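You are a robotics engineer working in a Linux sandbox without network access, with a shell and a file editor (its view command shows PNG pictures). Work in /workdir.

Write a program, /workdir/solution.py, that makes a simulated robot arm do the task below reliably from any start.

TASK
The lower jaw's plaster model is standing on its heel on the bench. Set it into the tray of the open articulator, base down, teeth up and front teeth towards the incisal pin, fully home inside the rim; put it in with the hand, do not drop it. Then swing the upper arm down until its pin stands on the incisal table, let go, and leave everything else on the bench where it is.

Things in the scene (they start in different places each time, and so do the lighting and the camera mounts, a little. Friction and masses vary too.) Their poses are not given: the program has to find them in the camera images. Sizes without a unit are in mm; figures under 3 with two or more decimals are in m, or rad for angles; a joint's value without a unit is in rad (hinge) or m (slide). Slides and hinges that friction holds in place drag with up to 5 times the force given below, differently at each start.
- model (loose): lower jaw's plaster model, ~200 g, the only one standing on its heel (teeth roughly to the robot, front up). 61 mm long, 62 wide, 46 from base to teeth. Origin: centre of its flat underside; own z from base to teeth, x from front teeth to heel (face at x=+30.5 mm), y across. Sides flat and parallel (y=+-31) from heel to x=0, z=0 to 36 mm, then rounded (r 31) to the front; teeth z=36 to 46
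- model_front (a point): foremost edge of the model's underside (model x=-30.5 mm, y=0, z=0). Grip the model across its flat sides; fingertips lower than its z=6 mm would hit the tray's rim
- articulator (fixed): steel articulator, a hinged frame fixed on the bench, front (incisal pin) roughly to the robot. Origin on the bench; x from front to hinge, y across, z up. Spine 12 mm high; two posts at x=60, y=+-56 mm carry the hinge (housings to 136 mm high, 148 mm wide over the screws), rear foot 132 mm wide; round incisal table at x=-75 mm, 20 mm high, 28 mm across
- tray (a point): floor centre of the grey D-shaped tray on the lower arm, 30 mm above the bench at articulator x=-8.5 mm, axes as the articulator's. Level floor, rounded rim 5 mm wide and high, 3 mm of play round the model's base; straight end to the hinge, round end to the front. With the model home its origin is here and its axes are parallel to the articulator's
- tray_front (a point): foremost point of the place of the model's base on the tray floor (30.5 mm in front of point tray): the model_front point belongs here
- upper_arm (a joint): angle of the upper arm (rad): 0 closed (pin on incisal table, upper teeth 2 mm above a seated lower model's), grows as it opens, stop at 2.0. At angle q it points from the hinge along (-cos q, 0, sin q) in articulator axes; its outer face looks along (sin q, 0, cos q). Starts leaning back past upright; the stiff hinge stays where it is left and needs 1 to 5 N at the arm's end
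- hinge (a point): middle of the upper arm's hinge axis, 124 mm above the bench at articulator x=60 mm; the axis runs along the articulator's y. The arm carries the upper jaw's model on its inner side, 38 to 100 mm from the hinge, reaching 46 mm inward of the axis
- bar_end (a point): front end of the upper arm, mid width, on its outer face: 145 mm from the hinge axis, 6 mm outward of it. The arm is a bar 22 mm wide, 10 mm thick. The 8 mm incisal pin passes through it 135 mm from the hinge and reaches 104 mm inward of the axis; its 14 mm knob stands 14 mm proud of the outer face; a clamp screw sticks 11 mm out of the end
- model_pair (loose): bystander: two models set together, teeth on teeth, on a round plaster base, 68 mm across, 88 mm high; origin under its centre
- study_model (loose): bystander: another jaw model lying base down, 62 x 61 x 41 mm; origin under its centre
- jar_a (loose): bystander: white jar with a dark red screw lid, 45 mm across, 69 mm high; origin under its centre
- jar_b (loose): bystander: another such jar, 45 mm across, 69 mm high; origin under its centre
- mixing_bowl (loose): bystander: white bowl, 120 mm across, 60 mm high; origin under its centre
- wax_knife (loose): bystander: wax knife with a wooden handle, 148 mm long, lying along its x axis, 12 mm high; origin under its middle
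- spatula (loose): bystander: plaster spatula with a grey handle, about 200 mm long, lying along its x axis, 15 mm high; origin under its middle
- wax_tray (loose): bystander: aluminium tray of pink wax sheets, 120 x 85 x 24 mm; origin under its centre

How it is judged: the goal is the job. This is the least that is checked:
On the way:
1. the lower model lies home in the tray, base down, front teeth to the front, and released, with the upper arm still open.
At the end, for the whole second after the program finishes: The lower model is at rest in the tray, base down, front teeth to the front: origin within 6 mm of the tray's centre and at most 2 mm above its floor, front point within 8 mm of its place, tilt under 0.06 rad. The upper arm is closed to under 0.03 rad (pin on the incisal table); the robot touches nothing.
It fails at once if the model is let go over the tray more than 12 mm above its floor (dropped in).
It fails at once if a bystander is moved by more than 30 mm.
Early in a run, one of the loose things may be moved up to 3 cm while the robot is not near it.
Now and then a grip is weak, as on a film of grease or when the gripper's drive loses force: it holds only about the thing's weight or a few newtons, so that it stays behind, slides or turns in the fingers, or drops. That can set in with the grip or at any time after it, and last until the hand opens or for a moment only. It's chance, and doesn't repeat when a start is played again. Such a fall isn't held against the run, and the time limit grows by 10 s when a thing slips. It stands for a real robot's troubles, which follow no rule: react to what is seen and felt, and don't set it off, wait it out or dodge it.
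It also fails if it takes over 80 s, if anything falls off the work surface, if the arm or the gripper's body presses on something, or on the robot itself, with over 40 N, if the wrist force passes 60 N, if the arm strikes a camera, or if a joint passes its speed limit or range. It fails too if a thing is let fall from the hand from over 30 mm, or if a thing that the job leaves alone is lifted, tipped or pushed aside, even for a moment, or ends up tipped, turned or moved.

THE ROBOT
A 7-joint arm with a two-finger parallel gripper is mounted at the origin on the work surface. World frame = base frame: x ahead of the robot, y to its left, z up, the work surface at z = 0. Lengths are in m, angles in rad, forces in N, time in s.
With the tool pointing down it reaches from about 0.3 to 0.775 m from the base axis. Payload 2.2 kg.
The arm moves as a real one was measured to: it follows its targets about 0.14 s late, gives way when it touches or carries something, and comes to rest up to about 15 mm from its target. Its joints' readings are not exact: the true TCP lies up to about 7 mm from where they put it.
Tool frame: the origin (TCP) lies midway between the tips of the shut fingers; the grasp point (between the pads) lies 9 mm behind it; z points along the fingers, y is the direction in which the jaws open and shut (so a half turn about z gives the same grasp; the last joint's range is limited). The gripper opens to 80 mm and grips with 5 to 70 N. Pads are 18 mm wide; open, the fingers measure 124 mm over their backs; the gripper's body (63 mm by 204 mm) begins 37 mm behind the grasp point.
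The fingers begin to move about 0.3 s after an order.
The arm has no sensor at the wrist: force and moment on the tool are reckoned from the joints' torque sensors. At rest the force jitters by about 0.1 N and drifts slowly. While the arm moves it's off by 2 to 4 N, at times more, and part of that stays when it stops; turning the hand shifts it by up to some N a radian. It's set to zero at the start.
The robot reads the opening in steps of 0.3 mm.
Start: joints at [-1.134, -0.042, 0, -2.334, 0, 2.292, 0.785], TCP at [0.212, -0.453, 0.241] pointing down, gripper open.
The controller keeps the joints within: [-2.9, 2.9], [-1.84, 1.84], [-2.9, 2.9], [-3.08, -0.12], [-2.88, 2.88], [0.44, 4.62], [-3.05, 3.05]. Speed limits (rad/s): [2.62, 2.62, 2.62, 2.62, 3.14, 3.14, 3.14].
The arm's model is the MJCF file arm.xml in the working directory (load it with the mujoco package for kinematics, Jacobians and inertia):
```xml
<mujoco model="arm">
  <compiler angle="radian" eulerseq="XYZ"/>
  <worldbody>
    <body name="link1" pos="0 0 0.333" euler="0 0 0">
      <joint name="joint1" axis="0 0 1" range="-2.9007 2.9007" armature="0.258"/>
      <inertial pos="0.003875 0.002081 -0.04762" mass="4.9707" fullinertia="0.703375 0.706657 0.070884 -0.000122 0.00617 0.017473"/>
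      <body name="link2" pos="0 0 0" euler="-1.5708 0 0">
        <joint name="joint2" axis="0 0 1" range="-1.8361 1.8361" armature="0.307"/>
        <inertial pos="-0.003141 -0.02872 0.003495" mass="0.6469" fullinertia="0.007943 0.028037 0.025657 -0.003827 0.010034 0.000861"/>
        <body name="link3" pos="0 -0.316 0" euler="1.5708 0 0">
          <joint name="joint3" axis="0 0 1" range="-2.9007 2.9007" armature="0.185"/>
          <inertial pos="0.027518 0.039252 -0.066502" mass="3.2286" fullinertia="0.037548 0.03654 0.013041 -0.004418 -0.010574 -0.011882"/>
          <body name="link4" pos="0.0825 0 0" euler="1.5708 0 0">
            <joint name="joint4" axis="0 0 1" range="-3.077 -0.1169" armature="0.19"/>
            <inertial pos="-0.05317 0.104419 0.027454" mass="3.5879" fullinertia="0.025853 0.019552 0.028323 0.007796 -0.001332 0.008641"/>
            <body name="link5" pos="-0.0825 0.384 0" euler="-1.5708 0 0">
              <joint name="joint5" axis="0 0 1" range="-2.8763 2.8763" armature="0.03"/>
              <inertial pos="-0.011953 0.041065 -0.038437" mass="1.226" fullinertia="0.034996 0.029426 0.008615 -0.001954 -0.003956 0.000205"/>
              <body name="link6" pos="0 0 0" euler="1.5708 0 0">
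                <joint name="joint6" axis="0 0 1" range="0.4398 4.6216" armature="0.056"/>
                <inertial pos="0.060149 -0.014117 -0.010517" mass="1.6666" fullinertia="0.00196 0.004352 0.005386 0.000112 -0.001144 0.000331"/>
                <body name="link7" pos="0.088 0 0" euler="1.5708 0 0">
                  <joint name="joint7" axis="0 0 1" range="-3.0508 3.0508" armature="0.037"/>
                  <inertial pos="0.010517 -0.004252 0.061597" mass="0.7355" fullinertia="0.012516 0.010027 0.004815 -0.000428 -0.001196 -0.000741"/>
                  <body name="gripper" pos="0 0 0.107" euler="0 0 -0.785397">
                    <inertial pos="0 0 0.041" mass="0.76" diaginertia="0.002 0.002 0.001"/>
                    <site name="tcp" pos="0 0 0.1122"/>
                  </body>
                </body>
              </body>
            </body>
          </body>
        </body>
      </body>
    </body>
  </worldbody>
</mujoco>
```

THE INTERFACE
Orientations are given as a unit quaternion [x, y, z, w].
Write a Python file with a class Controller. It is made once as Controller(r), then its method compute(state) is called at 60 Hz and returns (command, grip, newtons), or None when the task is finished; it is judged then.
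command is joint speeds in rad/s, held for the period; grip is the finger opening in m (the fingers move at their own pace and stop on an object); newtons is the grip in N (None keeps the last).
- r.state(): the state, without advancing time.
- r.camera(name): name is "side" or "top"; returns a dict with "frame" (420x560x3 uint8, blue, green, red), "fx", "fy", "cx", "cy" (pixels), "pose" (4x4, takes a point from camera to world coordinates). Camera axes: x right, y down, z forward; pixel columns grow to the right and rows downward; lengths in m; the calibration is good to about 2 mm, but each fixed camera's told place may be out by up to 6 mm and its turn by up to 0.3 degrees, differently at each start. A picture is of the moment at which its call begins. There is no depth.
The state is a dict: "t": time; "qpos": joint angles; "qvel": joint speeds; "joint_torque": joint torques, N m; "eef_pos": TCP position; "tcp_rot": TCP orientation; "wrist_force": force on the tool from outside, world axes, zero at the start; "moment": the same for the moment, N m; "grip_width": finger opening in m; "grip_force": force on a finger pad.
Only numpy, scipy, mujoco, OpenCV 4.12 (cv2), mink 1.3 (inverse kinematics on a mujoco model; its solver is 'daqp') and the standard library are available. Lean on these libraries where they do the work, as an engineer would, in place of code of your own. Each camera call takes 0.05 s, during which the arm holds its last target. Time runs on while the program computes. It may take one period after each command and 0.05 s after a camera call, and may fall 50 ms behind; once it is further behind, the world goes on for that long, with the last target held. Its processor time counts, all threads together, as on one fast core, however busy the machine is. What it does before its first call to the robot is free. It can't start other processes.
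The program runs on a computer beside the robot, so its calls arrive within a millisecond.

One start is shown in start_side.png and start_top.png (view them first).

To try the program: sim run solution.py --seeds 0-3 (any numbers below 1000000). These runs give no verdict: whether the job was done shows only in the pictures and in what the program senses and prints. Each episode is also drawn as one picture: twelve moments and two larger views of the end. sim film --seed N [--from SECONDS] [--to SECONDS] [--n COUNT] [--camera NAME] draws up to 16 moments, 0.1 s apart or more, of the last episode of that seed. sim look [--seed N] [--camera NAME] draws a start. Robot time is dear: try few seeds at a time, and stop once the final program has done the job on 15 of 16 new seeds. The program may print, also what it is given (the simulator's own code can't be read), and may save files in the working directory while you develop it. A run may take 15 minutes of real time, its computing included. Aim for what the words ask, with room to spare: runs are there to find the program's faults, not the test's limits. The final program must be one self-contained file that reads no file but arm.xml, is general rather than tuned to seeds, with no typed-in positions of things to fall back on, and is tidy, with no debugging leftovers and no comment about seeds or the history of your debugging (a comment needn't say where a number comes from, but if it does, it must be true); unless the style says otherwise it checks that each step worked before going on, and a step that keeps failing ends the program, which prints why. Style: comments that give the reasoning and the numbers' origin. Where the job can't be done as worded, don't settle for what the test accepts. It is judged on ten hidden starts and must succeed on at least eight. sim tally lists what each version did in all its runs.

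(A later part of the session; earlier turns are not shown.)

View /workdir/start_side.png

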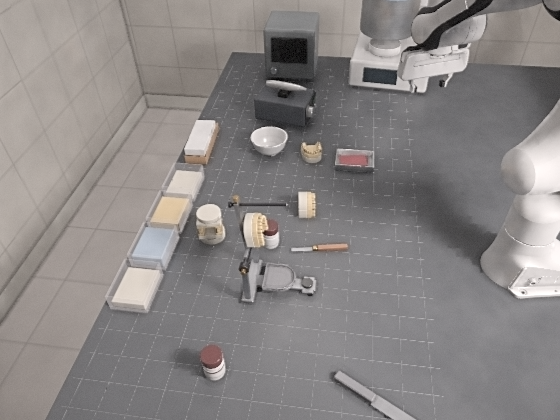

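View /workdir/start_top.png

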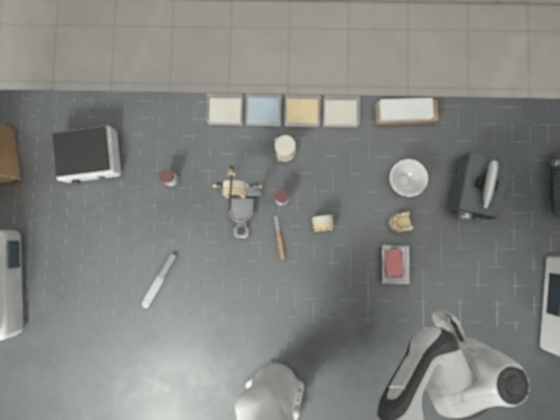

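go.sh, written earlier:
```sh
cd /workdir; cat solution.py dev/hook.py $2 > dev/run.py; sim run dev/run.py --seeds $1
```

```bash
cd /workdir && wc solution.py && sed -n 1,520p solution.py
```

```bash
cd /workdir && sed -n 520,1100p solution.py
```

```bash
cd /workdir && cat dev/go.sh dev/inj.py dev/hook.py; sim tally | tail -40
```

```text
 1296  7961 62673 solution.py
"""Seat the lower jaw's model in the articulator's tray, then close the upper arm.

The model stands on its heel with its teeth to the robot and must end base down with its front
to the robot. That is half a turn about an axis leaning 45 degrees, so the hand takes it across
its flat sides along that axis and the last joint makes the turn. The same lean keeps the hand
clear of the incisal pin, which overhangs the tray.

Cameras and joint readings are each off by more than the tray's 3 mm of play. So the articulator,
the model and the hand are all located in the same pictures, by fitting drawings of them, and
the errors cancel. The last millimetres downward are found by touch.

Poses are 4x4 matrices in the cameras' common frame; the hand's pose is that of its grasp point.
"""
import cv2
import mink
import mujoco
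import numpy as np
from scipy.interpolate import PchipInterpolator
from scipy.spatial.transform import Rotation

cv2.setNumThreads(1)  # processor time counts, all threads together
inv, norm = np.linalg.inv, np.linalg.norm
MM = 1e-3
DT = 1 / 60
X, Y, Z = np.eye(3)


class GiveUp(Exception):
    """The job cannot go on; the message says why."""


class Slipped(Exception):
    """The fingers no longer hold what they took."""


# ------------------------------------------------------------------ poses
def pose(p=(0, 0, 0), rotvec=(0, 0, 0)):
    T = np.eye(4)
    T[:3, :3] = Rotation.from_rotvec(np.array(rotvec, float)).as_matrix()
    T[:3, 3] = p
    return T


def apply(T, points):
    return np.asarray(points) @ T[:3, :3].T + T[:3, 3]


def shifted(T, by):
    return pose(by) @ T


def nudged(T, step):
    """T moved by step[:3] and turned by step[3:] about its own origin, in world axes."""
    out = pose(T[:3, 3] + step[:3], step[3:])
    out[:3, :3] = out[:3, :3] @ T[:3, :3]
    return out


def step_between(A, B):
    """The step for which nudged(A, step) is B."""
    return np.r_[B[:3, 3] - A[:3, 3], Rotation.from_matrix(B[:3, :3] @ A[:3, :3].T).as_rotvec()]


def grid(*axes):
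    return np.stack(np.meshgrid(*axes), axis=-1).reshape(-1, len(axes))


def pointing(p, direction, jaws):
    """Hand pose at p with the fingers along `direction` and the jaws opening along `jaws`."""
    T = pose(p)
    T[:3, :3] = np.column_stack([np.cross(jaws, direction), jaws, direction])
    return T


FLIP = pose(rotvec=Z * np.pi)  # the same grasp with the fingers swapped

# ------------------------------------------------------------------ shapes
# Sizes are in mm: the task's where it gives them, the others read off or fitted to camera
# pictures. The colours (blue, green, red) are rough and serve the coarse search only.
COLOURS = dict(plaster=(205, 212, 215), gum=(145, 190, 215), teeth=(150, 190, 212),
               steel=(125, 125, 125), post=(95, 95, 95), floor=(135, 135, 135), rim=(145, 145, 145),
               bar=(105, 105, 105), mount=(110, 110, 110), pin=(75, 75, 75), dark=(55, 55, 55),
               brass=(85, 130, 165), shell=(225, 225, 225), finger=(215, 215, 215), pad=(40, 40, 40))
PALETTE = np.array([*COLOURS.values(), (100, 100, 100)], np.float32)  # the last is the bench


def box(material, x, y, z):
    lo, hi = np.array([x, y, z], float).T * MM
    return material, dict(type=mujoco.mjtGeom.mjGEOM_BOX, pos=(lo + hi) / 2, size=(hi - lo) / 2)


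def rod(material, a, b, radius, kind=mujoco.mjtGeom.mjGEOM_CYLINDER):
    return material, dict(type=kind, fromto=np.r_[a, b] * MM, size=[radius * MM, 0, 0])


def tube(material, line, radius):
    return [rod(material, a, b, radius, mujoco.mjtGeom.mjGEOM_CAPSULE) for a, b in zip(line, line[1:])]


def hull(material, *sections):
    """Convex hull of rectangles, each given as (half width in x, range of y, z)."""
    return material, dict(vertices=np.concatenate([grid((-x, x), y, [z]) for x, y, z in sections]) * MM)


def d_slab(material, radius, heel, z):
    """D-shaped slab, round towards -x and straight up to x = heel."""
    return [rod(material, (0, 0, z[0]), (0, 0, z[1]), radius), box(material, (0, heel), (-radius, radius), z)]


def d_line(radius, heel, z, centre=0.0, count=8):
    """Points round a D, from one corner of its straight end to the other."""
    a = np.linspace(np.pi / 2, 3 * np.pi / 2, count + 1)
    xy = [(heel, radius), *zip(centre + radius * np.cos(a), radius * np.sin(a)), (heel, -radius)]
    return np.array([(x, y, z) for x, y in xy])


def jaw_parts(base):
    """A jaw model in its own axes: plaster from z = base, a horseshoe of gum, and the teeth."""
    edges = [d_line(radius, 30.5, z) for radius, z in ((30.8, 24.5), (31.8, 36), (19, 35), (15, 24.5))]
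    gum = [("gum", dict(vertices=np.concatenate([edge[i:i + 2] for edge in edges]) * MM))
           for i in range(len(edges[0]) - 1)]
    teeth = [part for z in (38, 43.3) for part in tube("teeth", d_line(24, 26, z, centre=1), 4.5)]
    return d_slab("plaster", 30.8, 30.5, (base, 24.5)) + gum + teeth


def tray_parts():
    rim = d_line(36.5, 36, 2.5, count=12)
    return d_slab("floor", 38.5, 38.5, (-6, 0)) + tube("rim", np.r_[rim, rim[:1]], 2.5)


def frame_parts():
    parts = [box("steel", (46, 74), (-66, 66), (4, 12)), box("steel", (-95, 46), (-17, 17), (4, 12)),
             box("steel", (-91, -63), (-25, 25), (4, 12)), rod("dark", (-75, 0, 15), (-75, 0, 20), 14),
             rod("dark", (60, -48, 124), (60, 48, 124), 5)]
    for s in (-1, 1):
        parts += [box("post", (53, 67), sorted((50 * s, 62 * s)), (12, 115)),
                  rod("dark", (60, 48 * s, 124), (60, 65 * s, 124), 12),
                  rod("brass", (60, 65 * s, 124), (60, 74 * s, 124), 6)]
    return parts


def upper_parts():
    """The upper arm in the axes of its jaw model; the hinge axis is at x = 68.5, z = 0."""
    return [*jaw_parts(8), *d_slab("gum", 22, 30.5, (22, 30)), rod("mount", (0, 0, 4), (0, 0, 8), 22),
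            box("bar", (-76.5, 68.5), (-11, 11), (-6, 4)), rod("pin", (-66.5, 0, 4), (-66.5, 0, 104), 3.5),
            rod("dark", (-66.5, 0, -20), (-66.5, 0, -6), 6), rod("brass", (-87.5, 0, -1), (-79.5, 0, -1), 6.5)]


class Shape:
    """A rigid thing made of convex parts, drawn with MuJoCo's ray caster."""

    def __init__(self, parts):
        spec = mujoco.MjSpec()
        for i, (_, geom) in enumerate(parts):
            if "vertices" in geom:
                spec.add_mesh(name=str(i), uservert=geom["vertices"].ravel())
                geom = dict(type=mujoco.mjtGeom.mjGEOM_MESH, meshname=str(i))
            spec.worldbody.add_geom(**geom)
        self.m = spec.compile()
        self.d = mujoco.MjData(self.m)
        mujoco.mj_forward(self.m, self.d)
        self.material = np.array([list(COLOURS).index(name) for name, _ in parts] + [-1])
        signs = grid(*[(-1, 1)] * 3)
        self.corners = np.array([(aabb[:3] + signs * aabb[3:]) @ R.reshape(3, 3).T + p for aabb, R, p
                                 in zip(self.m.geom_aabb, self.d.geom_xmat, self.d.geom_xpos)])

    def cast(self, T, eye, rays):
        """Material (-1 for a miss), distance and world normal along each ray."""
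        n, R = len(rays), T[:3, :3]
        geom, dist, normal = np.empty(n, np.int32), np.empty(n), np.empty(3 * n)
        mujoco.mj_multiRay(self.m, self.d, (eye - T[:3, 3]) @ R, (rays @ R).ravel(), None, True, -1,
                           geom, dist, normal, n, 10.0)
        return self.material[geom], np.where(geom < 0, np.inf, dist), normal.reshape(n, 3) @ R.T


MODEL, TRAY, FRAME, UPPER = map(Shape, (jaw_parts(0), tray_parts(), frame_parts(), upper_parts()))
PALM = Shape([hull("shell", (15, (-94, 94), -37), (18.5, (-96.5, 96.5), -42), (16, (-104, 104), -75))])
FINGER = Shape([box("pad", (-8, 8), (0, 7), (-9, 9)), hull("finger", (7, (6, 16), 8), (8, (6, 16.5), -8)),
                hull("finger", (8, (6, 16.5), -8), (11.5, (18, 31), -40))])
# The wrist and the links only blank out parts of the pictures, so they are drawn generously.
WRIST = Shape([rod("shell", (0, 0, -96), (0, 0, -210), 44), box("shell", (-26, 26), (-112, 112), (-150, -72))])
LINKS = {name: Shape(tube("shell", line, radius)) for name, line, radius in (
    ("link1", [(0, 0, 0), (0, 0, -333)], 120), ("link3", [(0, 0, -316), (0, 0, 0), (82, 0, 0)], 100),
    ("link5", [(0, 0, -384), (0, 0, -240), (0, 80, 0), (0, 0, 0)], 65),
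    ("link6", [(0, 0, 0), (88, 0, 0), (88, 40, 0)], 55))}

HOME = pose((-8.5 * MM, 0, 30 * MM))  # the seated model, in the articulator's axes
HINGE = pose((60 * MM, 0, 124 * MM))
MODEL_WIDTH, BAR_WIDTH, OPEN = 62 * MM, 22 * MM, 80 * MM
MODEL_MIDDLE = np.array([0, 0, 23 * MM])
BASE_OUTLINE = d_line(30.8, 30.5, 0) * MM
MODEL_POINTS = np.r_[BASE_OUTLINE, d_line(30.8, 30.5, 36) * MM, d_line(28.5, 30.5, 46, centre=1) * MM]
# The ways the model can lie on the bench. "heel" has the teeth towards -x.
RESTS = dict(heel=pose(Z * 30.5 * MM, Z * np.pi) @ pose(rotvec=Y * np.pi / 2), base=pose(),
             teeth=pose(Z * 46 * MM, X * np.pi), left=pose(Z * 31 * MM, -X * np.pi / 2),
             right=pose(Z * 31 * MM, X * np.pi / 2))


def resting(rest, yaw, spot):
    """The model lying in this way with its middle above `spot`."""
    T = pose(rotvec=Z * yaw) @ RESTS[rest]
    return shifted(T, spot - apply(T, MODEL_MIDDLE) * (1, 1, 0))


def upper_pose(frame, angle):
    return frame @ HINGE @ pose(rotvec=Y * angle) @ pose((-68.5 * MM, 0, 0), X * np.pi)


def articulator(frame, angle):
    return [(FRAME, frame), (TRAY, frame @ HOME), (UPPER, upper_pose(frame, angle))]


def gripper(T, opening):
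    return [(PALM, T)] + [(FINGER, T @ side @ pose(Y * opening / 2)) for side in (np.eye(4), FLIP)]


def overhang(model, home):
    """How far the model's base reaches beyond its place in the tray (the rim is at 3 mm)."""
    x, y, _ = apply(inv(home) @ model, BASE_OUTLINE).T
    return np.max(np.maximum(np.hypot(np.minimum(x, 0), y) - 31 * MM, x - 30.5 * MM))


# ------------------------------------------------------------------ vision
# A "thing" is a pair (Shape, pose). Scores are correlations; a true match scores about 0.7 to 0.9.
COLOUR_BLUR = 1.8  # pixels; in the pictures colour edges are this much softer than brightness edges


class View:
    """The mean of a few pictures from one camera, with that camera's geometry."""

    def __init__(self, shots, blur, shift):
        shot = shots[0]
        self.image = np.mean([s["frame"] for s in shots], axis=0, dtype=np.float32)
        self.focal, self.centre = np.array([shot["fx"], shot["fy"]]), np.array([shot["cx"], shot["cy"]])
        self.T = shifted(np.array(shot["pose"]), shift)
        self.blur = blur

    def project(self, points):
        p = (points - self.T[:3, 3]) @ self.T[:3, :3]
        return p[..., :2] / p[..., 2:] * self.focal + self.centre

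    def sample(self, image, points, origin=(0, 0)):
        """Values of `image`, whose corner is at pixel `origin`, under a 2D array of points."""
        uv = (self.project(points) - origin).astype(np.float32)
        return cv2.remap(image, uv[..., 0], uv[..., 1], cv2.INTER_LINEAR)

    def window(self, things, margin):
        uv = np.concatenate([self.project(apply(T, s.corners)).reshape(-1, 2) for s, T in things])
        size = np.array(self.image.shape[1::-1])
        lo = np.clip(uv.min(0) - margin, 0, size - 8).astype(int)
        return lo, np.clip(uv.max(0) + margin + 1, lo + 8, size).astype(int)

    def draw(self, things, lo, hi, fine):
        """Maps of owner, material, surface point and normal, with fine x fine rays to a pixel."""
        w, h = (hi - lo) * fine
        uv = (np.dstack(np.meshgrid(np.arange(w), np.arange(h))) + 0.5) / fine - 0.5 + lo
        rays = np.dstack([(uv - self.centre) / self.focal, np.ones((h, w))]) @ self.T[:3, :3].T
        rays /= norm(rays, axis=2, keepdims=True)
        owner, material = np.full((2, h, w), -1)
        depth, normal = np.full((h, w), 9.0), np.zeros((h, w, 3), np.float32)
        for i, (shape, T) in enumerate(things):
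            near = np.zeros((h, w), bool)  # rays that miss every part's bounding box are not cast
            corners = ((self.project(apply(T, shape.corners)) - lo + 0.5) * fine).clip(-1).astype(int)
            for a, b in zip(corners.min(1).clip(0), corners.max(1) + 1):
                near[a[1]:b[1], a[0]:b[0]] = True
            if near.any():
                m, d, n = shape.cast(T, self.T[:3, 3], rays[near])
                front = d < depth[near]
                near[near.copy()] = front
                owner[near], material[near], depth[near], normal[near] = i, m[front], d[front], n[front]
        return owner, material, self.T[:3, 3] + rays * depth[..., None], normal


def smooth(image, sigma):
    return cv2.GaussianBlur(image.astype(np.float32), (0, 0), sigma, borderType=cv2.BORDER_REPLICATE)


def grow(mask, pixels):
    return cv2.dilate(mask.astype(np.uint8), None, iterations=pixels) > 0


def tones(image):
    """Brightness and yellowness. The latter weighs more, as shadows hardly change it."""
    b, g, r = np.moveaxis(image, -1, 0)
    grey = (b + g + r) / 3 + 10
    return np.dstack([np.log(grey), 2.5 * (r + g - 2 * b) / grey])


def yellow_spots(views, height, count):
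    """Places within the arm's reach that, at this height, look yellow from both cameras."""
    x, y = np.meshgrid(np.arange(0.2, 0.8, 5 * MM), np.arange(-0.6, 0.6, 5 * MM))
    points = np.dstack([x, y, np.full_like(x, height)])
    maps = []
    for view in views:
        b, g, r = np.moveaxis(view.image, -1, 0)
        yellow = np.clip((np.minimum(r, 2 * g - r + 10) - b) / (g + 20), 0, 0.2)
        maps.append(view.sample(smooth(yellow, 3), points))
    score, spots = smooth(np.sqrt(maps[0] * maps[1]), 1.5), []
    for _ in range(count):
        best = np.unravel_index(score.argmax(), score.shape)
        spots.append(points[best] * (1, 1, 0))
        score[norm(points - points[best], axis=2) < 0.05] = -1
    return spots


def search(views, things, reach, hiding=()):
    """Slide a drawing of the things over the bench: the best score and the shift that gives it."""
    steps = np.arange(-reach, reach + 1e-6, 2 * MM)
    shifts = np.dstack(np.meshgrid(steps, steps)) @ np.array([X, Y])
    middle = apply(things[0][1], things[0][0].corners.mean((0, 1)))
    total, weights = np.zeros(shifts.shape[:2]), 1e-9
    for view in views:
        lo, hi = view.window(things, 3)
        owner, material, _, normal = view.draw([*things, *hiding], lo, hi, 1)
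        mine = (owner >= 0) & (owner < len(things))
        mask = grow(mine, 3) & (owner < len(things))
        if mine.sum() < 20:
            continue
        drawing = PALETTE[material] * np.where(owner < 0, 1, 0.85 + 0.15 * normal[..., 2])[..., None]
        pad = int(1.3 * reach * view.focal[0] / norm(middle - view.T[:3, 3])) + 2
        patch = cv2.getRectSubPix(view.image, tuple(hi - lo + 2 * pad), tuple((lo + hi - 1) / 2))
        match = cv2.matchTemplate(tones(smooth(patch, 0.8)), tones(smooth(drawing, 1.2)),
                                  cv2.TM_CCOEFF_NORMED, mask=mask.astype(np.uint8))
        # The cameras disagree by a few mm, so each may take its best within a pixel.
        match = smooth(cv2.dilate(np.nan_to_num(match, posinf=0, neginf=0), None), 0.7)
        weight = min(mine.sum(), 150)  # a view that shows only a sliver counts for less
        total += weight * view.sample(match, middle + shifts, view.project(middle) - pad)
        weights += weight
    best = np.unravel_index(total.argmax(), total.shape)
    return total[best] / weights, shifts[best]


def compare(view, scene, x, soften):
    """Normal equations for a step in x that brings the drawing of scene(x) closer to the picture.

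    scene(x) gives the things to draw and the things that only hide others. Shades are regressed
    from the picture (per material, linear in the surface normal), so the lighting is not needed.
    """
    drawn, hiding = scene(x)
    fine = 2
    lo, hi = view.window(drawn, 9)
    owner, material, points, normal = view.draw([*drawn, *hiding], lo, hi, fine)
    mine, hidden = (owner >= 0) & (owner < len(drawn)), owner >= len(drawn)
    H, g = np.zeros((len(x), len(x))), np.zeros(len(x))
    if mine.sum() < 25 * fine ** 2:
        return H, g

    # How each ray's image moves with x. Rays that hit nothing move with the nearest drawn point,
    # which carries the outline along.
    _, nearest = cv2.distanceTransformWithLabels((~mine).astype(np.uint8), cv2.DIST_L2, 3,
                                                 labelType=cv2.DIST_LABEL_PIXEL)
    points, owner, flows = points[mine], owner[mine], []
    for step in np.eye(len(x)) * 1e-4:
        moved = points.copy()
        for i, ((_, before), (_, after)) in enumerate(zip(drawn, scene(x + step)[0])):
            moved[owner == i] = apply(after @ inv(before), points[owner == i])
        flows.append((view.project(moved) - view.project(points)) / 1e-4)
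    flow = np.stack(flows, axis=-1).astype(np.float32)[nearest - 1]
    shading = np.dstack([np.ones(mine.shape, np.float32), normal])
    areas = [mine & (material == m) for m in np.unique(material[mine])]
    ridge = np.diag(np.tile([1e-3, 0.3, 0.3, 0.3], len(areas)))

    # Brightness and colour (red less blue) are blurred differently, so each has its own pass.
    for mix, extra_blur in (((0.114, 0.587, 0.299), 0), ((-1, 0, 1), COLOUR_BLUR)):
        sigma = norm([view.blur, extra_blur, soften]) * fine
        picture = view.image[lo[1]:hi[1], lo[0]:hi[0]] @ np.float32(mix)
        if soften:
            picture = smooth(picture, soften)

        def pixels(rays):
            return cv2.resize(smooth(rays, sigma), tuple(hi - lo), interpolation=cv2.INTER_AREA)

        cover, in_sight = pixels(mine), pixels(hidden) < 0.1
        used = grow(cover > 0.3, 2) & in_sight
        if (cover[used] > 0.5).sum() < 15:
            continue
        # What lies behind the outline is continued from the pixels just outside it.
        outside = np.dstack([picture, np.ones_like(cover)]) * ((cover < 0.03) & in_sight)[..., None]
        outside = smooth(outside, 2) + 0.01 * smooth(outside, 6)
        behind = outside[..., 0] / (outside[..., 1] + 1e-9)

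        basis = np.hstack([pixels(shading * area[..., None])[used] for area in areas])
        wanted, weight = (picture - behind * (1 - cover))[used], np.ones(len(basis))
        for _ in range(3):  # Cauchy weights: glints, shadows and things not drawn count for little
            shades = np.linalg.solve(basis.T * weight @ basis + ridge, basis.T * weight @ wanted)
            residual = wanted - basis @ shades
            scale = 2.5 * np.median(np.abs(residual)) + 2
            weight = 1 / (1 + (residual / scale) ** 2)

        drawing = cv2.resize(behind, mine.shape[::-1])
        for area, shade in zip(areas, shades.reshape(-1, 4)):
            drawing[area] = shading[area] @ shade
        dv, du = np.gradient(drawing, 1 / fine)
        J = -pixels(du[..., None] * flow[..., 0, :] + dv[..., None] * flow[..., 1, :])[used].reshape(-1, len(x))
        H += J.T * weight @ J / scale ** 2
        g += J.T * weight @ residual / scale ** 2
    return H, g


def fit(views, scene, spread, blurs=(1.5, 1.5, 1.5, 0.8, 0.8, 0, 0, 0)):
    """Gauss-Newton fit of scene(x, camera) to the pictures, coarse to fine, from x = 0 +- spread."""
    x, prior = np.zeros(len(spread)), np.diag(np.array(spread) ** -2.0)
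    for soften in blurs:
        H, g = zip(*(compare(view, lambda y: scene(y, camera), x, soften) for camera, view in enumerate(views)))
        # The regressed shades take up part of any misfit, so plain steps fall short.
        x = x + 1.4 * np.linalg.solve(sum(H) + prior, sum(g) - prior @ x)
    return x


def in_sight(views, things, hiding):
    """Whether each camera sees at least half of the things. One alone cannot tell their distance."""
    for view in views:
        lo, hi = view.window(things, 0)
        whole, owner = (view.draw(scene, lo, hi, 1)[0] for scene in (things, things + hiding))
        if ((owner >= 0) & (owner < len(things))).sum() <= (whole >= 0).sum() / 2:
            return False
    return True


def correlation(a, b):
    a, b = a - a.mean(), b - b.mean()
    return a @ b / (norm(a) * norm(b) + 1e-3)


def best_of(tries):
    return max(tries, key=lambda t: t[0])


def find_articulator(views):
    """The frame's pose as each camera places it, and the upper arm's angle."""
    def upper_jaw(frame, angle):
        return apply(upper_pose(frame, angle), (-10 * MM, 0, 36 * MM))

    def attempt(jaw_spot, yaw, angle, reach):
        frame = pose(jaw_spot * (1, 1, 0), Z * yaw) @ pose(upper_jaw(np.eye(4), angle) * (-1, -1, 0))
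        score, shift = search(views, articulator(frame, angle), reach)
        return score, shifted(frame, shift), yaw, angle

    # The upper jaw's model is the only yellow thing this high up, so the frame is turned about it.
    # The arm starts between upright and its stop at 2.0; the front faces the robot, roughly.
    spots = yellow_spots(views, upper_jaw(np.eye(4), 1.8)[2], 2)
    tries = [attempt(spot, yaw, 1.8, 24 * MM) for spot in spots for yaw in np.linspace(-0.8, 0.8, 9)]
    for d_yaw, d_angle in ((0, 0.15), (0.1, 0), (0, 0.07), (0.1, 0), (0.05, 0)):
        _, frame, yaw, angle = best_of(tries)
        tries += [attempt(upper_jaw(frame, angle), yaw + s * d_yaw, angle + s * d_angle, 10 * MM) for s in (-1, 1)]
    score, frame, _, angle = best_of(tries)
    if score < 0.55:
        raise GiveUp(f"the articulator was not found (best score {score:.2f})")

    def placed(x, camera):
        return nudged(frame, np.r_[x[2 * camera:2 * camera + 2], 0, 0, 0, x[4]])

    x = fit(views, lambda x, camera: (articulator(placed(x, camera), angle + x[5]), []),
            [0.01] * 4 + [0.1, 0.1], blurs=[2] * 6 + [1] * 4 + [0] * 4)
    return [placed(x, camera) for camera in range(len(views))], angle + x[5]


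def match_model(views, guesses, reach, hiding):
    """Score and pose of the guess that, slid over the bench, matches best."""
    results = [(*search(views, [(MODEL, T)], reach, hiding), T) for T in guesses]
    score, shift, T = best_of(results)
    return score, shifted(T, shift)


def fit_model(views, guess, beside, hiding, tilt, rise):
    """Fine fit of the free model; `tilt` and `rise` say how far off level and height the guess may be."""
    def placed(x):
        return nudged(guess @ pose(MODEL_MIDDLE), x) @ pose(-MODEL_MIDDLE)

    return placed(fit(views, lambda x, _: ([(MODEL, placed(x)), *beside], hiding),
                      [0.01, 0.01, rise, tilt, tilt, 0.2]))


def fit_hand(views, guess, opening, hiding):
    """How far the hand is from its guessed place; zero if the arm hides it."""
    if not in_sight(views, gripper(guess, opening), hiding):
        return np.zeros(3)
    return fit(views, lambda x, _: (gripper(shifted(guess, x), opening), [(WRIST, shifted(guess, x)), *hiding]),
               [0.005] * 3, blurs=(2, 2, 2, 1, 1, 0, 0))


def fit_held(views, hand, opening, held, beside, hiding, evidence):
    """Pose, in the hand's axes, of the model that was last seen there as `held`.

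    The pads leave it three freedoms: two slides along them and a turn about their normal. Little
    of it shows, often in shadow, and it usually stays put. So a turn is only believed if it
    scores `evidence` more than no turn, with all poses scored on the same pixels.
    """
    def slid(start, x):
        return pose((x[0], 0, x[1]), Y * x[2]) @ start

    def drawn(x):
        return [(MODEL, hand @ slid(held, x))]

    def score(x):
        matches = []
        for view, lo, hi, mask, seen in patches:
            drawing = tones(PALETTE[view.draw(drawn(x) + hiding + beside, lo, hi, 1)[1]])
            for channel, blur in enumerate((view.blur, np.hypot(view.blur, COLOUR_BLUR))):
                matches.append(correlation(smooth(drawing[..., channel], blur)[mask], seen[:, channel]))
        return np.mean(matches), x

    def climb(best, turn):
        for size in (6 * MM, 3 * MM):
            for step in np.diag([size, size, turn])[:3 if turn else 2]:
                best = best_of([best, score(best[1] + step), score(best[1] - step)])
        return best

    def refined(start, turn):
        x = fit(views, lambda x, _: ([(MODEL, hand @ slid(start, x)), *beside], hiding), [0.005, 0.005, turn])
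        return slid(start, x)

    hiding = [*gripper(hand, opening), (WRIST, hand), *hiding]
    turns, patches = np.linspace(-1.6, 1.6, 9), []
    for view in views:
        every = [thing for turn in turns[::2] for thing in drawn(Z * turn)]
        lo, hi = view.window(every, 1)
        owner = view.draw(every + hiding, lo, hi, 1)[0]
        mask = grow((owner >= 0) & (owner < len(every)), 1) & ~grow(owner >= len(every), 1)
        if mask.sum() > 40:
```

```text
        if mask.sum() > 40:
            patches.append((view, lo, hi, mask, tones(view.image[lo[1]:hi[1], lo[0]:hi[0]])[mask]))
    if not patches:
        return held
    unmoved = score(np.zeros(3))
    level = climb(unmoved, 0)
    turned = climb(best_of([score(level[1] + Z * turn) for turn in turns if abs(turn) > 0.1]), 0.15)
    if turned[0] > level[0] + evidence:
        return refined(slid(held, turned[1]), 0.1)
    return refined(slid(held, level[1]) if level[0] > unmoved[0] + 0.08 else held, 1e-4)


# ------------------------------------------------------------------ kinematics and planning
class Kinematics:
    """Forward and inverse kinematics of the grasp point."""
    TO_GRASP = pose((0, 0, -9 * MM))

    def __init__(self):
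        model = mujoco.MjModel.from_xml_path("arm.xml")
        self.config = mink.Configuration(model)
        self.hand = mink.FrameTask("tcp", "site", position_cost=1.0, orientation_cost=0.3, lm_damping=0.5)
        self.posture = mink.PostureTask(model, cost=0.0)
        self.limits = [mink.ConfigurationLimit(model, min_distance_from_limits=0.12)]

    def forward(self, q):
        self.config.update(q)
        return self.config.get_transform_frame_to_world("tcp", "site").as_matrix() @ self.TO_GRASP

    def links(self, q):
        self.config.update(q)
        return [(shape, self.config.get_transform_frame_to_world(name, "body").as_matrix())
                for name, shape in LINKS.items()]

    def forearm(self, q):
        self.config.update(q)
        return apply(self.config.get_transform_frame_to_world("link5", "body").as_matrix(), FOREARM_POINTS)

    def inverse(self, T, q, steps=2, pull=0.0):
        """Joints for pose T, starting from q and drawn back to q with the weight `pull`."""
        self.config.update(q)
        self.hand.set_target(mink.SE3.from_matrix(T @ inv(self.TO_GRASP)))
        self.posture.set_target(q)
        self.posture.set_cost(pull * np.array([0.3, 0.3, 1, 0.3, 0.6, 0.3, 0.3]))
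        for _ in range(steps):
            v = mink.solve_ik(self.config, [self.hand, self.posture], 1.0, "daqp", 1e-5, limits=self.limits)
            self.config.integrate_inplace(v, 1.0)
        return self.config.q.copy()

    def solve(self, T):
        """Joints for pose T with the elbow up and the wrist unwound, or None."""
        bearing = np.arctan2(T[1, 3], T[0, 3])
        lean = np.arctan2(T[:2, 2] @ (np.cos(bearing), np.sin(bearing)), -T[2, 2])
        q = np.array([bearing, 0.5, 0, -2.1, 0, 2.6 + lean, 0])
        start = self.forward(q)
        q[6] = np.clip(step_between(start, T)[3:] @ start[:3, 2], -2.9, 2.9)
        q = self.inverse(T, self.inverse(T, q, 8, pull=0.03), 8)
        miss = step_between(self.forward(q), T)
        # With the elbow nearly straight, small moves of the hand need large ones of the joints.
        return q if norm(miss[:3]) < MM and norm(miss[3:]) < 0.01 and q[3] < -0.7 else None


def model_grasps():
    """Hand poses in the model's axes, each with a small cost that puts the usual one first."""
    def backed_off(point, direction, jaws):
        # The gripper's body begins 37 mm behind the grasp point; 4 mm of that stay free.
        excess = np.max((point - MODEL_POINTS) @ direction) - 33 * MM
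        return pointing(point - max(excess, 0) * direction, direction, jaws)

    grasps = []
    for a in np.radians(np.arange(0, 360, 15)):  # across the flat sides, from all round
        direction = np.array([np.cos(a), 0, -np.sin(a)])
        grasps.append((backed_off(np.array([12, 0, 20]) * MM, direction, Y), 0.1 * (1 - np.cos(a - np.pi / 4))))
    for a in np.radians([0, 45, 135, 180]):  # from heel to front, for when it lies on a flat side
        direction = np.array([0, np.cos(a), -np.sin(a)])
        grasps.append((backed_off(np.array([0, 0, 18]) * MM, direction, X), 0.5))
    return grasps


GRASPS = model_grasps()
# Points on the gripper's body and on the last link, then on the open fingers.
HAND_POINTS = MM * np.r_[grid((-22, 22), np.linspace(-102, 102, 9), (-37, -65, -95)),
                         grid((-31.5, 31.5), (-30, 0, 30), (-65, -95)),
                         grid((-36, 0, 36), (-36, 0, 36), np.linspace(-120, -240, 6)),
                         grid((-9, 9), (-56, -36, 36, 56), (9, -15))]
FOREARM_POINTS = MM * grid((-50, 0, 50), (-50, 30, 110), np.linspace(50, -250, 7))


class Bench:
    """What the hand must stay clear of."""
    TALLEST = 95 * MM  # no bystander is higher than 88 mm
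    # Boxes (lowest corner, highest corner) round the parts, in the axes of their shapes.
    FRAME_BOXES = MM * np.array([[(-97, -25, 0), (46, 25, 20)], [(-48, -39, 0), (31, 39, 35)],
                                 [(46, -74, 0), (74, 74, 136)]])
    UPPER_BOXES = MM * np.array([[(-31, -31, 0), (31, 31, 46)], [(-88, -11, -6), (69, 11, 4)],
                                 [(-74, -7, -20), (-59, 7, 104)]])
    MODEL_BOXES = MM * np.array([[(-31, -31, 0), (31, 31, 46)]])

    def __init__(self, frame, angle):
        self.frame, self.angle, self.outlines = frame, angle, {}

    def outline_bystanders(self, views, known):
        """Mark what is brighter or more coloured than the bench; behind `known` things, old marks stay."""
        for camera, view in enumerate(views):
            bench = cv2.medianBlur(view.image.astype(np.uint8), 61).astype(np.float32)
            ratio = (view.image + 10) / (bench + 10)
            mask = ((ratio.mean(2) > 1.3) | (np.ptp(ratio, axis=2) > 0.2)).astype(np.uint8)
            mask = cv2.morphologyEx(mask, cv2.MORPH_OPEN, np.ones((3, 3)))  # drops the bench's fine lines
            lo, hi = view.window(known, 0)
            unseen = np.zeros_like(mask)
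            unseen[lo[1]:hi[1], lo[0]:hi[0]] = view.draw(known, lo, hi, 1)[0] >= 0
            unseen = grow(unseen, 4)
            earlier = self.outlines[camera][1] if camera in self.outlines else 0
            self.outlines[camera] = view, np.where(unseen, earlier, grow(mask & ~unseen, 3)).astype(np.float32)

    def solid(self, points, margin, model=None):
        """Whether any point is within `margin` of the bench, the articulator or the given model."""
        groups = [(self.frame, self.FRAME_BOXES), (upper_pose(self.frame, self.angle), self.UPPER_BOXES)]
        if model is not None:
            groups.append((model, self.MODEL_BOXES))
        for T, boxes in groups:
            local = apply(inv(T), points)[:, None]
            if (norm(local - np.clip(local, boxes[:, 0], boxes[:, 1]), axis=2) < margin).any():
                return True
        return points[:, 2].min() < margin

    def crowded(self, points):
        """How many points fall inside a bystander's outline in both pictures."""
        low = points[points[:, 2] < self.TALLEST][None]
        if not low.size:
            return 0
        return np.all([view.sample(mask, low) > 0.5 for view, mask in self.outlines.values()], axis=0).sum()

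    def hand_cost(self, hand):
        """Infinite where the hand cannot be; otherwise 1 for each point that may touch a bystander."""
        if hand[2, 2] > -np.cos(1.0):  # flatter than this, the wrist comes down to the bench
            return np.inf
        points = np.concatenate([apply(hand @ pose(-Z * back), HAND_POINTS) for back in (0, 0.03)])
        # Pointing back at the robot stretches the arm out over the bench and hides the hand.
        leans_back = hand[:2, 2] @ hand[:2, 3] < -0.3 * norm(hand[:2, 3])
        return np.inf if self.solid(points, 2 * MM) else self.crowded(points) + 20 * leans_back


class Planner:
    """Chooses grasps, and places on the bench to change grasp if the model has fallen badly."""
    REGRASP = 3.0  # cost of putting the model down and taking it again

    def __init__(self, kin, bench, spot):
        self.kin, self.bench, self.home = kin, bench, bench.frame @ HOME
        # Where the model stood at first there is room for it; a little nearer the robot, more.
        self.spot = spot * (1 - 0.04 / norm(spot))
        self.stops = None
        self.blocked = []  # grasps on the way to which the hand met something

    def seat_cost(self, grasp):
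        hand = self.home @ grasp
        return self.bench.hand_cost(hand) if abs(grasp[1, 1]) > 0.9 else np.inf

    def plan_stops(self):
        """Model poses at the free spot, with the cost of reaching the tray from each."""
        bearing = np.arctan2(self.spot[1], self.spot[0])
        yaws = np.linspace(-np.pi, np.pi, 12, endpoint=False)
        stops = [resting(rest, bearing + yaw, self.spot) for rest in RESTS for yaw in yaws]
        link = np.array([[self.bench.hand_cost(T @ grasp) + cost for grasp, cost in GRASPS] for T in stops])
        link += np.tile(0.05 * np.abs(yaws), len(RESTS))[:, None]
        by_grasp = np.array([self.seat_cost(grasp) for grasp, _ in GRASPS])
        for _ in range(4):
            by_stop = (link + by_grasp).min(1) + self.REGRASP
            by_grasp = np.minimum(by_grasp, (link + by_stop[:, None]).min(0))
        self.stops = list(zip(stops, by_stop))

    def destination(self, grasp, tray=True):
        """Cost and pose of the best place to take the model to with this grasp."""
        cost = self.seat_cost(grasp) if tray else np.inf
        if cost < self.REGRASP and self.kin.solve(self.home @ grasp) is not None:
            return cost, self.home
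        if self.stops is None:
            self.plan_stops()
        options = [(cost, self.home)] + [(onward + self.bench.hand_cost(T @ grasp), T) for T, onward in self.stops]
        for cost, T in sorted(options, key=lambda o: o[0]):
            if cost < np.inf and self.kin.solve(T @ grasp) is not None:
                return cost, T
        return np.inf, None

    def grasp(self, model):
        """The best grasp of the model as it lies."""
        options = []
        for grasp, cost in GRASPS:
            cost += self.bench.hand_cost(model @ grasp) + sum(np.allclose(grasp[:, 2], b[:, 2]) for b in self.blocked)
            options += [(cost, grasp), (cost, grasp @ FLIP)]
        best, choice = np.inf, None
        for cost, grasp in sorted(options, key=lambda o: (o[0] + min(self.seat_cost(o[1]), self.REGRASP))):
            if cost + min(self.seat_cost(grasp), self.REGRASP) >= best:
                break
            q = self.kin.solve(model @ grasp)
            if q is not None and self.kin.solve(model @ grasp @ pose(-Z * 0.07)) is not None:
                cost += self.destination(grasp)[0] + 1e-3 * abs(q[6])
                if cost < best:
                    best, choice = cost, grasp
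        if choice is None:
            raise GiveUp("the model lies where the hand cannot take it")
        return choice

    def route(self, start, goal, held=None, model=None):
        """The shortest clear joint path among a few with waypoints higher up or nearer the robot."""
        A, B = self.kin.forward(start), self.kin.forward(goal)
        carried = HAND_POINTS if held is None else np.r_[HAND_POINTS, apply(held, MODEL_POINTS)]

        def waypoint(T, q, back, height):
            p = T[:3, 3] * (1 - back / norm(T[:2, 3]))
            return self.kin.inverse(shifted(T, np.r_[p[:2], max(T[2, 3], height)] - T[:3, 3]), q, 12)

        def risk(path):
            samples = joint_path(path)[0](np.linspace(0, 1, 40)[2:-2])
            points = np.concatenate([np.r_[apply(self.kin.forward(q), carried), self.kin.forearm(q)] for q in samples])
            if self.bench.solid(points, 10 * MM, model):  # a tight path is the last resort
                return np.inf if self.bench.solid(points, 2 * MM, model) else 50 + self.bench.crowded(points)
            return self.bench.crowded(points)

        paths = [[start, goal]]
        for back, height in ((0.04, 0), (0, 0.14), (0.05, 0.14), (0.1, 0.2), (0.08, 0.38), (0.16, 0.38)):
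            a, b = waypoint(A, start, back, height), waypoint(B, goal, back, height)
            paths += [[start, a, goal], [start, b, goal], [start, a, b, goal]]
        best, choice = np.inf, None
        for path in sorted(paths, key=lambda p: joint_path(p)[1]):
            cost = risk(path)
            if cost < best:
                best, choice = cost, path
            if best == 0:
                break
        if choice is None:
            raise GiveUp("no clear path for the arm")
        return choice


def joint_path(waypoints):
    """A smooth curve through the joint waypoints over 0..1, and the time to take along it."""
    pace = np.array([0.6, 0.6, 0.6, 0.6, 0.9, 0.9, 1.3])  # mean rad/s; peaks are about twice that
    legs = np.abs(np.diff(waypoints, axis=0) / pace).max(1) + 1e-3
    return PchipInterpolator(np.r_[0, np.cumsum(legs)] / legs.sum(), waypoints), max(legs.sum(), 0.8)


def ease(duration):
    """Minimum-jerk progress from 0 to 1, one value to each period."""
    u = np.linspace(0, 1, int(duration / DT) + 1)[1:]
    return u ** 3 * (10 - 15 * u + 6 * u ** 2)


# ------------------------------------------------------------------ motion
class Arm:
    """Makes the joints follow a reference. The motions are generators that yield once a period."""
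    # Fitted to logged moves, a joint trails its target by about LAG x speed plus its friction.
    LAG = 0.13
    FRICTION = np.array([0.011, 0.02, 0.006, 0.018, 0.024, 0.009, 0.01])
    KP, KD, KI = 1.5, 0.05, 10.0
    GRIP = 60.0
    MAX_SPEED = 0.85 * np.array([2.62] * 4 + [3.14] * 3)

    def __init__(self, kin, state):
        self.kin, self.state = kin, state
        self.reference = self.previous = self.target = np.array(state["qpos"])
        self.bias = np.zeros(7)
        self.integrate = True  # off in contact, where the integral would only press harder
        self.offset = np.zeros(3)  # where the cameras see the hand, less where the joints put it
        self.force = np.zeros(3)
        self.opening = OPEN
        self.holding = None  # the width of what is held
        self.wary = False  # whether a loss of grip force counts as a slip; set where stopping is safe

    def command(self):
        speed = (self.reference - self.previous) / DT
        error = self.previous - self.state["qpos"]
        if self.integrate:  # the clip crosses the friction's dead band quickly without overshoot
            self.bias = np.clip(self.bias + self.KI * DT * np.clip(error, -0.005, 0.005), -0.07, 0.07)
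        wanted = (self.reference + self.LAG * speed + self.FRICTION * np.tanh(speed / 0.02) + self.bias
                  + self.KP * error + self.KD * (speed - self.state["qvel"]))
        velocity = np.clip((wanted - self.target) / DT, -self.MAX_SPEED, self.MAX_SPEED)
        self.previous, self.target = self.reference, self.target + velocity * DT
        return velocity, self.opening, self.GRIP

    def sense(self, state):
        self.state = state
        self.force = self.force + 0.3 * (state["wrist_force"] - self.force)

    @property
    def width(self):
        return self.state["grip_width"]

    @property
    def weak(self):
        return self.state["grip_force"] < self.GRIP / 3

    @property
    def hand(self):
        return shifted(self.kin.forward(self.state["qpos"]), self.offset)

    @property
    def aim(self):
        return shifted(self.kin.forward(self.reference), self.offset)

    def tick(self):
        yield
        if self.holding is not None and (abs(self.width - self.holding) > 4 * MM or self.wary and self.weak):
            raise Slipped

    def wait(self, seconds):
        for _ in range(round(seconds / DT)):
            yield from self.tick()

    def track(self, T):
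        step = self.kin.inverse(shifted(T, -self.offset), self.reference) - self.reference
        if np.abs(step).max() > 2 * DT:
            raise GiveUp("a straight move leads out of the arm's reach")
        self.reference = self.reference + step
        yield from self.tick()

    def settle(self, within=1.0 * MM):
        for _ in range(round(1.2 / DT)):
            miss = step_between(self.hand, self.aim)
            if norm(miss[:3]) < within and norm(miss[3:]) < 10 * within and norm(self.state["qvel"]) < 0.03:
                return
            yield from self.tick()

    def follow(self, waypoints):
        (curve, duration), before = joint_path(waypoints), self.force
        for u in ease(duration):
            self.reference = curve(u)
            yield from self.tick()
            if norm(self.force - before) > 30:  # turning the hand alone shifts the reading by up to 15 N
                yield from self.relax()
                raise GiveUp("the arm ran into something")

    def line(self, goal, speed=0.08, guard=15.0):
        """Straight move. Stops and returns False if the force changes by more than `guard` N."""
        start, before = self.aim, self.force
        step = step_between(start, goal)
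        for u in ease(0.3 + max(norm(step[:3]) / speed, norm(step[3:]) / 0.6)):
            yield from self.track(nudged(start, u * step))
            if norm(self.force - before) > guard:
                yield from self.relax()
                return False
        return True

    def relax(self):
        """Stop pushing: bring the reference to where the arm is."""
        start, goal = self.reference, np.array(self.state["qpos"])
        for u in ease(0.3):
            self.reference = self.previous = start + u * (goal - start)
            yield

    def brake(self):
        speed = self.state["qvel"] * DT
        for left in np.linspace(1, 0, 15):
            self.reference = self.reference + left * speed
            yield

    def touch_down(self, depth, speed=0.015):
        """Sink by `depth` at most, until something pushes back with 4 N or the hand is empty."""
        start, recent = self.aim, [self.force[2]]
        for down in np.arange(0, depth, speed * DT):
            yield from self.track(shifted(start, -Z * down))
            # The reading wanders as the arm moves, so the rise is taken over the last half second.
            recent = recent[-30:] + [self.force[2]]
            if recent[-1] - min(recent) > 4 or self.width < 10 * MM:
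                break
        self.integrate = False
        yield from self.wait(0.25)

    def fingers(self, opening):
        """Order an opening and wait until the fingers stand still; they start 0.3 s late."""
        self.holding, self.opening, widths = None, opening, []
        while len(widths) < 2 / DT and (len(widths) < 0.55 / DT or np.ptp(widths[-8:]) > 0.4 * MM):
            widths.append(self.width)
            yield

    def grip(self, width):
        """Shut the fingers; True if they hold something of this width firmly."""
        self.integrate, self.wary = False, True
        yield from self.fingers(0.0)
        if abs(self.width - width) < 4 * MM and not self.weak:
            self.holding = self.width
            yield from self.relax()  # the fingers may have pulled the hand aside
        return self.holding is not None

    def release(self, opening=OPEN):
        self.integrate = False
        yield from self.relax()
        yield from self.fingers(opening)
        self.integrate = True


# ------------------------------------------------------------------ the job
class Controller:
    CAMERAS = dict(side=0.5, top=1.0)  # with the blur of their pictures, in pixels
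    STANDOFF = 0.07  # from here the open fingers are clear of the model and both are in sight
    HOVER = 14 * MM  # the model's base above its destination when it is lined up (the rim is 5 mm)
    BAR_GRIP = np.array([-0.130, 0, 0.001])  # from the hinge: mid thickness, 15 mm from the end

    def __init__(self, r):
        self.robot, self.kin = r, Kinematics()
        self.arm = Arm(self.kin, r.state())
        self.camera_shifts = np.zeros((2, 3))
        self.evidence = 0.04  # score needed to believe that the model has turned in the fingers
        self.drag = 0.0  # the force that moves the upper arm, N
        self.steps = self.job()

    def compute(self, state):
        self.arm.sense(state)
        try:
            next(self.steps)
        except StopIteration:
            return None
        except GiveUp as why:
            print(f"Stopped: {why}.")
            return None
        return self.arm.command()

    def note(self, text):
        print(f"{self.arm.state['t']:5.1f} s  {text}")

    def job(self):
        self.survey()
        for attempt in range(6):
            self.first_try = attempt == 0
            try:
                yield from self.move_model()
            except Slipped:
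                self.note("the model slipped")
                yield from self.let_go_of_model()
            if (yield from self.find_model_again()):
                break
        else:
            raise GiveUp("the model could not be seated")
        self.note("the model is home")
        for _ in range(4):
            if (yield from self.close_upper_arm()):
                self.note("the upper arm is closed")
                return
        raise GiveUp("the upper arm could not be closed")

    # ---- looking
    def look(self):
        return [View([self.robot.camera(name) for _ in range(2)], blur, shift)
                for (name, blur), shift in zip(self.CAMERAS.items(), self.camera_shifts)]

    def survey(self):
        views = self.look()
        frames, angle = find_articulator(views)
        # Shift both cameras so that they agree about the articulator, where it matters most.
        places = np.array([frame[:3, 3] for frame in frames])
        self.camera_shifts = places.mean(0) - places
        frame, views = shifted(frames[0], self.camera_shifts[0]), self.look()
        hiding = [(UPPER, upper_pose(frame, angle))]
        spots = yellow_spots(views, 0.04, 5)
        guesses = [resting("heel", yaw, spot) for spot in spots for yaw in np.linspace(-0.9, 0.9, 7)]
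        score, model = match_model(views, guesses, 30 * MM, hiding)
        if score < 0.72:
            raise GiveUp(f"no model standing on its heel was found (best score {score:.2f})")
        self.model = fit_model(views, model, [], hiding, tilt=0.001, rise=4 * MM)
        self.bench = Bench(frame, angle)
        self.planner = Planner(self.kin, self.bench, self.model_spot())
        self.home = self.planner.home
        self.first_views, self.first_spot = views, self.model_spot()
        self.sight_bystanders(views)

    def model_spot(self):
        return apply(self.model, MODEL_MIDDLE) * (1, 1, 0)

    def near_frame(self, point):
        return norm(point[:2] - self.home[:2, 3]) < 0.11

    def links(self):
        return [(shape, shifted(T, self.arm.offset)) for shape, T in self.kin.links(self.arm.state["qpos"])]

    def overhead(self):
        """What may hide the hand."""
        return [*self.links(), (UPPER, upper_pose(self.bench.frame, self.bench.angle))]

    def in_the_way(self):
        """What may hide the model."""
        hand = self.arm.hand
        return [*gripper(hand, self.arm.width), (WRIST, hand), *self.overhead()]

    def tray_beside(self, model):
        """The tray, if it is near enough to matter in a drawing of the model."""
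        return [(TRAY, self.home)] if norm(model[:3, 3] - self.home[:3, 3]) < 0.06 else []

    def sight_hand(self, views):
        self.arm.offset = self.arm.offset + fit_hand(views, self.arm.hand, self.arm.width, self.overhead())

    def sight_bystanders(self, views):
        known = [(MODEL, self.model), *articulator(self.bench.frame, self.bench.angle), *self.in_the_way()]
        self.bench.outline_bystanders(views, known)

    def sight_model(self, views, reach, level=False):
        """Look for the model near where it was, lying as it did; True if it is there."""
        turns = [nudged(self.model, np.r_[0, 0, 0, Z * yaw]) for yaw in (-0.3, 0, 0.3)]
        score, model = match_model(views, turns, reach, self.in_the_way())
        if score > 0.65:
            clear = in_sight(views, [(MODEL, model)], self.in_the_way())
            self.model = self.refined(views, model, level, rise=4 * MM if clear else 0.01 * MM)
        return score > 0.65

    def refined(self, views, model, level=False, rise=4 * MM):
        """Fine fit. The model lies level where it was set down, or anywhere on the bare bench."""
        tilt = 0.001 if level or not self.near_frame(model[:3, 3]) else 0.05
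        return fit_model(views, model, self.tray_beside(model), self.in_the_way(), tilt, rise)

    def sight_held(self):
        """Measure the hand's place and the model's pose in it."""
        views = self.look()
        self.sight_hand(views)
        hand = self.arm.hand
        if in_sight(views, gripper(hand, self.arm.width), self.overhead()):
            self.held = fit_held(views, hand, self.arm.width, self.held,
                                 self.tray_beside(hand @ self.held), self.overhead(), self.evidence)
        self.model = hand @ self.held

    def seated(self):
        """Whether the model, which rests on something, is inside the rim.

        To lie on the rim's crest it must be 5.5 mm out of place, and its place is measured to
        about 1 mm. Its height is only good to about 3 mm, so that is just a coarse check.
        """
        return (overhang(self.model, self.home) < 4.3 * MM and self.model[2, 2] > np.cos(0.15)
                and self.model[2, 3] - self.home[2, 3] < 8 * MM)

    def find_model_again(self):
        """Find the model after letting go of it, however it lies; True if it is home."""
        if self.in_place:
            yield from self.arm.settle(3 * MM)
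            views = self.look()
            self.sight_hand(views)
            if self.sight_model(views, 16 * MM, level=True):
                return self.seated()
        # It may have fallen: draw the hand aside for a clear view.
        last = self.model_spot()
        aside = pose(rotvec=Z * np.arctan2(last[1], last[0])) @ pointing((0.33, 0, 0.22), -Z, Y)
        yield from self.travel(self.nearest_side(aside))
        yield from self.arm.settle(5 * MM)
        views = self.look()
        spots = sorted(yellow_spots(views, 0.03, 6), key=lambda spot: norm(spot - last))
        tries = [self.match_fallen(views, spot) for spot in spots[:3] if norm(spot - last) < 0.3]
        if not tries or best_of(tries)[0] < 0.6:
            raise GiveUp("the model has fallen and cannot be found")
        self.model = self.refined(views, self.refined(views, best_of(tries)[1]))
        self.sight_bystanders(views)
        return False  # even if it fell into the tray, it is taken again and seated by hand

    def match_fallen(self, views, spot):
        """Try every way the model can lie near this spot, on the bench or on the articulator."""
        heights = (0, 0.015, 0.03) if self.near_frame(spot) else (0,)
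        yaws = np.linspace(-np.pi, np.pi, 16, endpoint=False)
        guesses = [resting(rest, yaw, spot + Z * height) for rest in RESTS for yaw in yaws for height in heights]
        score, model = match_model(views, guesses, 30 * MM, self.in_the_way())
        # What looked the same at the start, away from the model, is one of the other jaw models.
        if norm(spot - self.first_spot) > 0.1 and search(self.first_views, [(MODEL, model)], 34 * MM)[0] > score - 0.08:
            score = 0
        return score, model

    # ---- moving
    def joints_for(self, hand):
        return self.kin.solve(shifted(hand, -self.arm.offset))

    def nearest_side(self, hand):
        """Of the two hand poses that make the same grasp, the one nearer the present joints."""
        def distance(T):
            q = self.joints_for(T)
            return np.inf if q is None else norm(q - self.arm.reference)
        return min(hand, hand @ FLIP, key=distance)

    def travel(self, hand, held=None, model=None):
        goal = self.joints_for(hand)
        if goal is None:
            raise GiveUp("a pose is out of the arm's reach")
        yield from self.arm.follow(self.planner.route(self.arm.reference, goal, held, model))

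    def back_off(self):
        yield from self.arm.line(self.arm.aim @ pose(-Z * self.STANDOFF), speed=0.1)

    # ---- the model
    def move_model(self):
```

```text
cd /workdir; cat solution.py dev/hook.py $2 > dev/run.py; sim run dev/run.py --seeds $1

_C2=Controller
class Controller(_C2):
    def __init__(s,r):
        super().__init__(r)
        L=open('/workdir/dev/inj.txt').read().split();s.kind,w=L[0].split(':');s.when=float(w);open('/workdir/dev/inj.txt','w').write(' '.join(L[1:]));s.n=0;print('INJECT',L[0])
    def compute(s,st):
        o=super().compute(st)
        if o is None: return o
        h=s.arm.holding
        if s.kind=='t': go=h and h>.05
        elif s.kind=='d': go=h and h>.05 and norm(s.arm.hand[:2,3]-s.home[:2,3])<s.when
        else: go=h and h<.03 and s.arm.hand[2,3]<s.when
        if s.n or go: s.n+=1
        w=s.when if s.kind=='t' else 0
        if w<s.n/60<w+.25: o=(o[0],.072 if s.kind!='b' else .04,o[2])
        return o

# ===== development logging
import pickle as _pk, time as _tm
np.set_printoptions(precision=1,suppress=True,linewidth=190)
_C=Controller; _L=dict(log=[],shots=[],ev=[]); _S=[None]
def _wrap(name,fmt):
    f=globals()[name]
    def g(*a,**k):
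        o=f(*a,**k); print(f"      [{_S[0].arm.state['t']:.1f}] {name}",fmt(o,*a)); return o
    globals()[name]=g
def _rel(T):
    s=_S[0]
    if not hasattr(s,'home'): return T[:3,3]*1e3
    d=step_between(np.eye(4),inv(s.home)@T); return f"rel {d[:3]*1e3} {d[3:]*100} over {overhang(T,s.home)*1e3:.1f}"
def _d(A,B):
    d=step_between(A,B);return f"d {d[:3]*1e3} {d[3:]*100}"
_wrap('match_model',lambda o,*a:f"{o[0]:.2f}")
_wrap('fit_model',lambda o,*a:_rel(o))
_wrap('fit_hand',lambda o,*a:f"{o*1e3} total {(o+_S[0].arm.offset)*1e3} track {_d(_S[0].arm.aim,_S[0].arm.hand)}")
_wrap('fit_held',lambda o,v,hand,w,held,*a:f"{_d(held,o)} grasp {inv(o)[:3,3]*1e3} {_rel(hand@o)} {np.array2string(globals().get('DBG',np.zeros(0)),precision=2)}")
class Controller(_C):
    def __init__(s,r):
        _S[0]=s; super().__init__(r)
    def look(s):
        sh=[[s.robot.camera(n) for _ in range(2)] for n in s.CAMERAS]
        _L['shots'].append(dict(sh=sh,t=s.arm.state['t'],hand=s.arm.hand,w=s.arm.width,shift=s.camera_shifts.copy(),held=getattr(s,'held',None),model=getattr(s,'model',None),angle=s.bench.angle if hasattr(s,'bench') else None))
        return [View(x,b,d) for x,b,d in zip(sh,s.CAMERAS.values(),s.camera_shifts)]
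    def compute(s,st):
        try: o=super().compute(st)
        except Exception:
            import traceback; print(traceback.format_exc()); o=None
        _L['log'].append((dict(st),s.arm.target,s.arm.reference,s.arm.offset))
        if o is None or (st['t']>78 and not _L.get('d')):
            _L['d']=1
            _L['frame']=s.bench.frame if hasattr(s,'bench') else None; n=f'data/run{_tm.time():.1f}.pk'; _pk.dump(_L,open(n,'wb')); print(n)
        return o
version 1, dev/cap.py: 14 runs, on seeds 0-13; peak wrist force 0 N, highest fall 0 mm, largest shift of a thing to be left alone 0 mm
version 2, dev/e.py: 2 runs, on seeds 1-2; peak wrist force 20 N, highest fall 0 mm, largest shift of a thing to be left alone 0 mm
version 3, dev/run.py: 2 runs, on seeds 1-2; peak wrist force 5 N, highest fall 0 mm, largest shift of a thing to be left alone 0 mm
version 4, dev/run.py: 3 runs, on seeds 1-3; peak wrist force 4 N, highest fall 0 mm, largest shift of a thing to be left alone 0 mm
version 5, dev/run.py: 3 runs, on seeds 1-3; peak wrist force 24 N, highest fall 0 mm, largest shift of a thing to be left alone 0 mm
version 6, dev/run.py: 8 runs, on seeds 4-11; peak wrist force 24 N, highest fall 0 mm, largest shift of a thing to be left alone 0 mm
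version 7, dev/run.py: 1 runs, on seeds 6; peak wrist force 18 N, highest fall 0 mm, largest shift of a thing to be left alone 0 mm
version 8, dev/run.py: 3 runs, on seeds 12-14; peak wrist force 28 N, highest fall 39 mm, largest shift of a thing to be left alone 0 mm
version 9, dev/run.py: 5 runs, on seeds 12,15-18; peak wrist force 25 N, highest fall 40 mm, largest shift of a thing to be left alone 0 mm
version 10, dev/run.py: 4 runs, on seeds 18-21; peak wrist force 19 N, highest fall 31 mm, largest shift of a thing to be left alone 0 mm
The program as it stands hasn't run.
```

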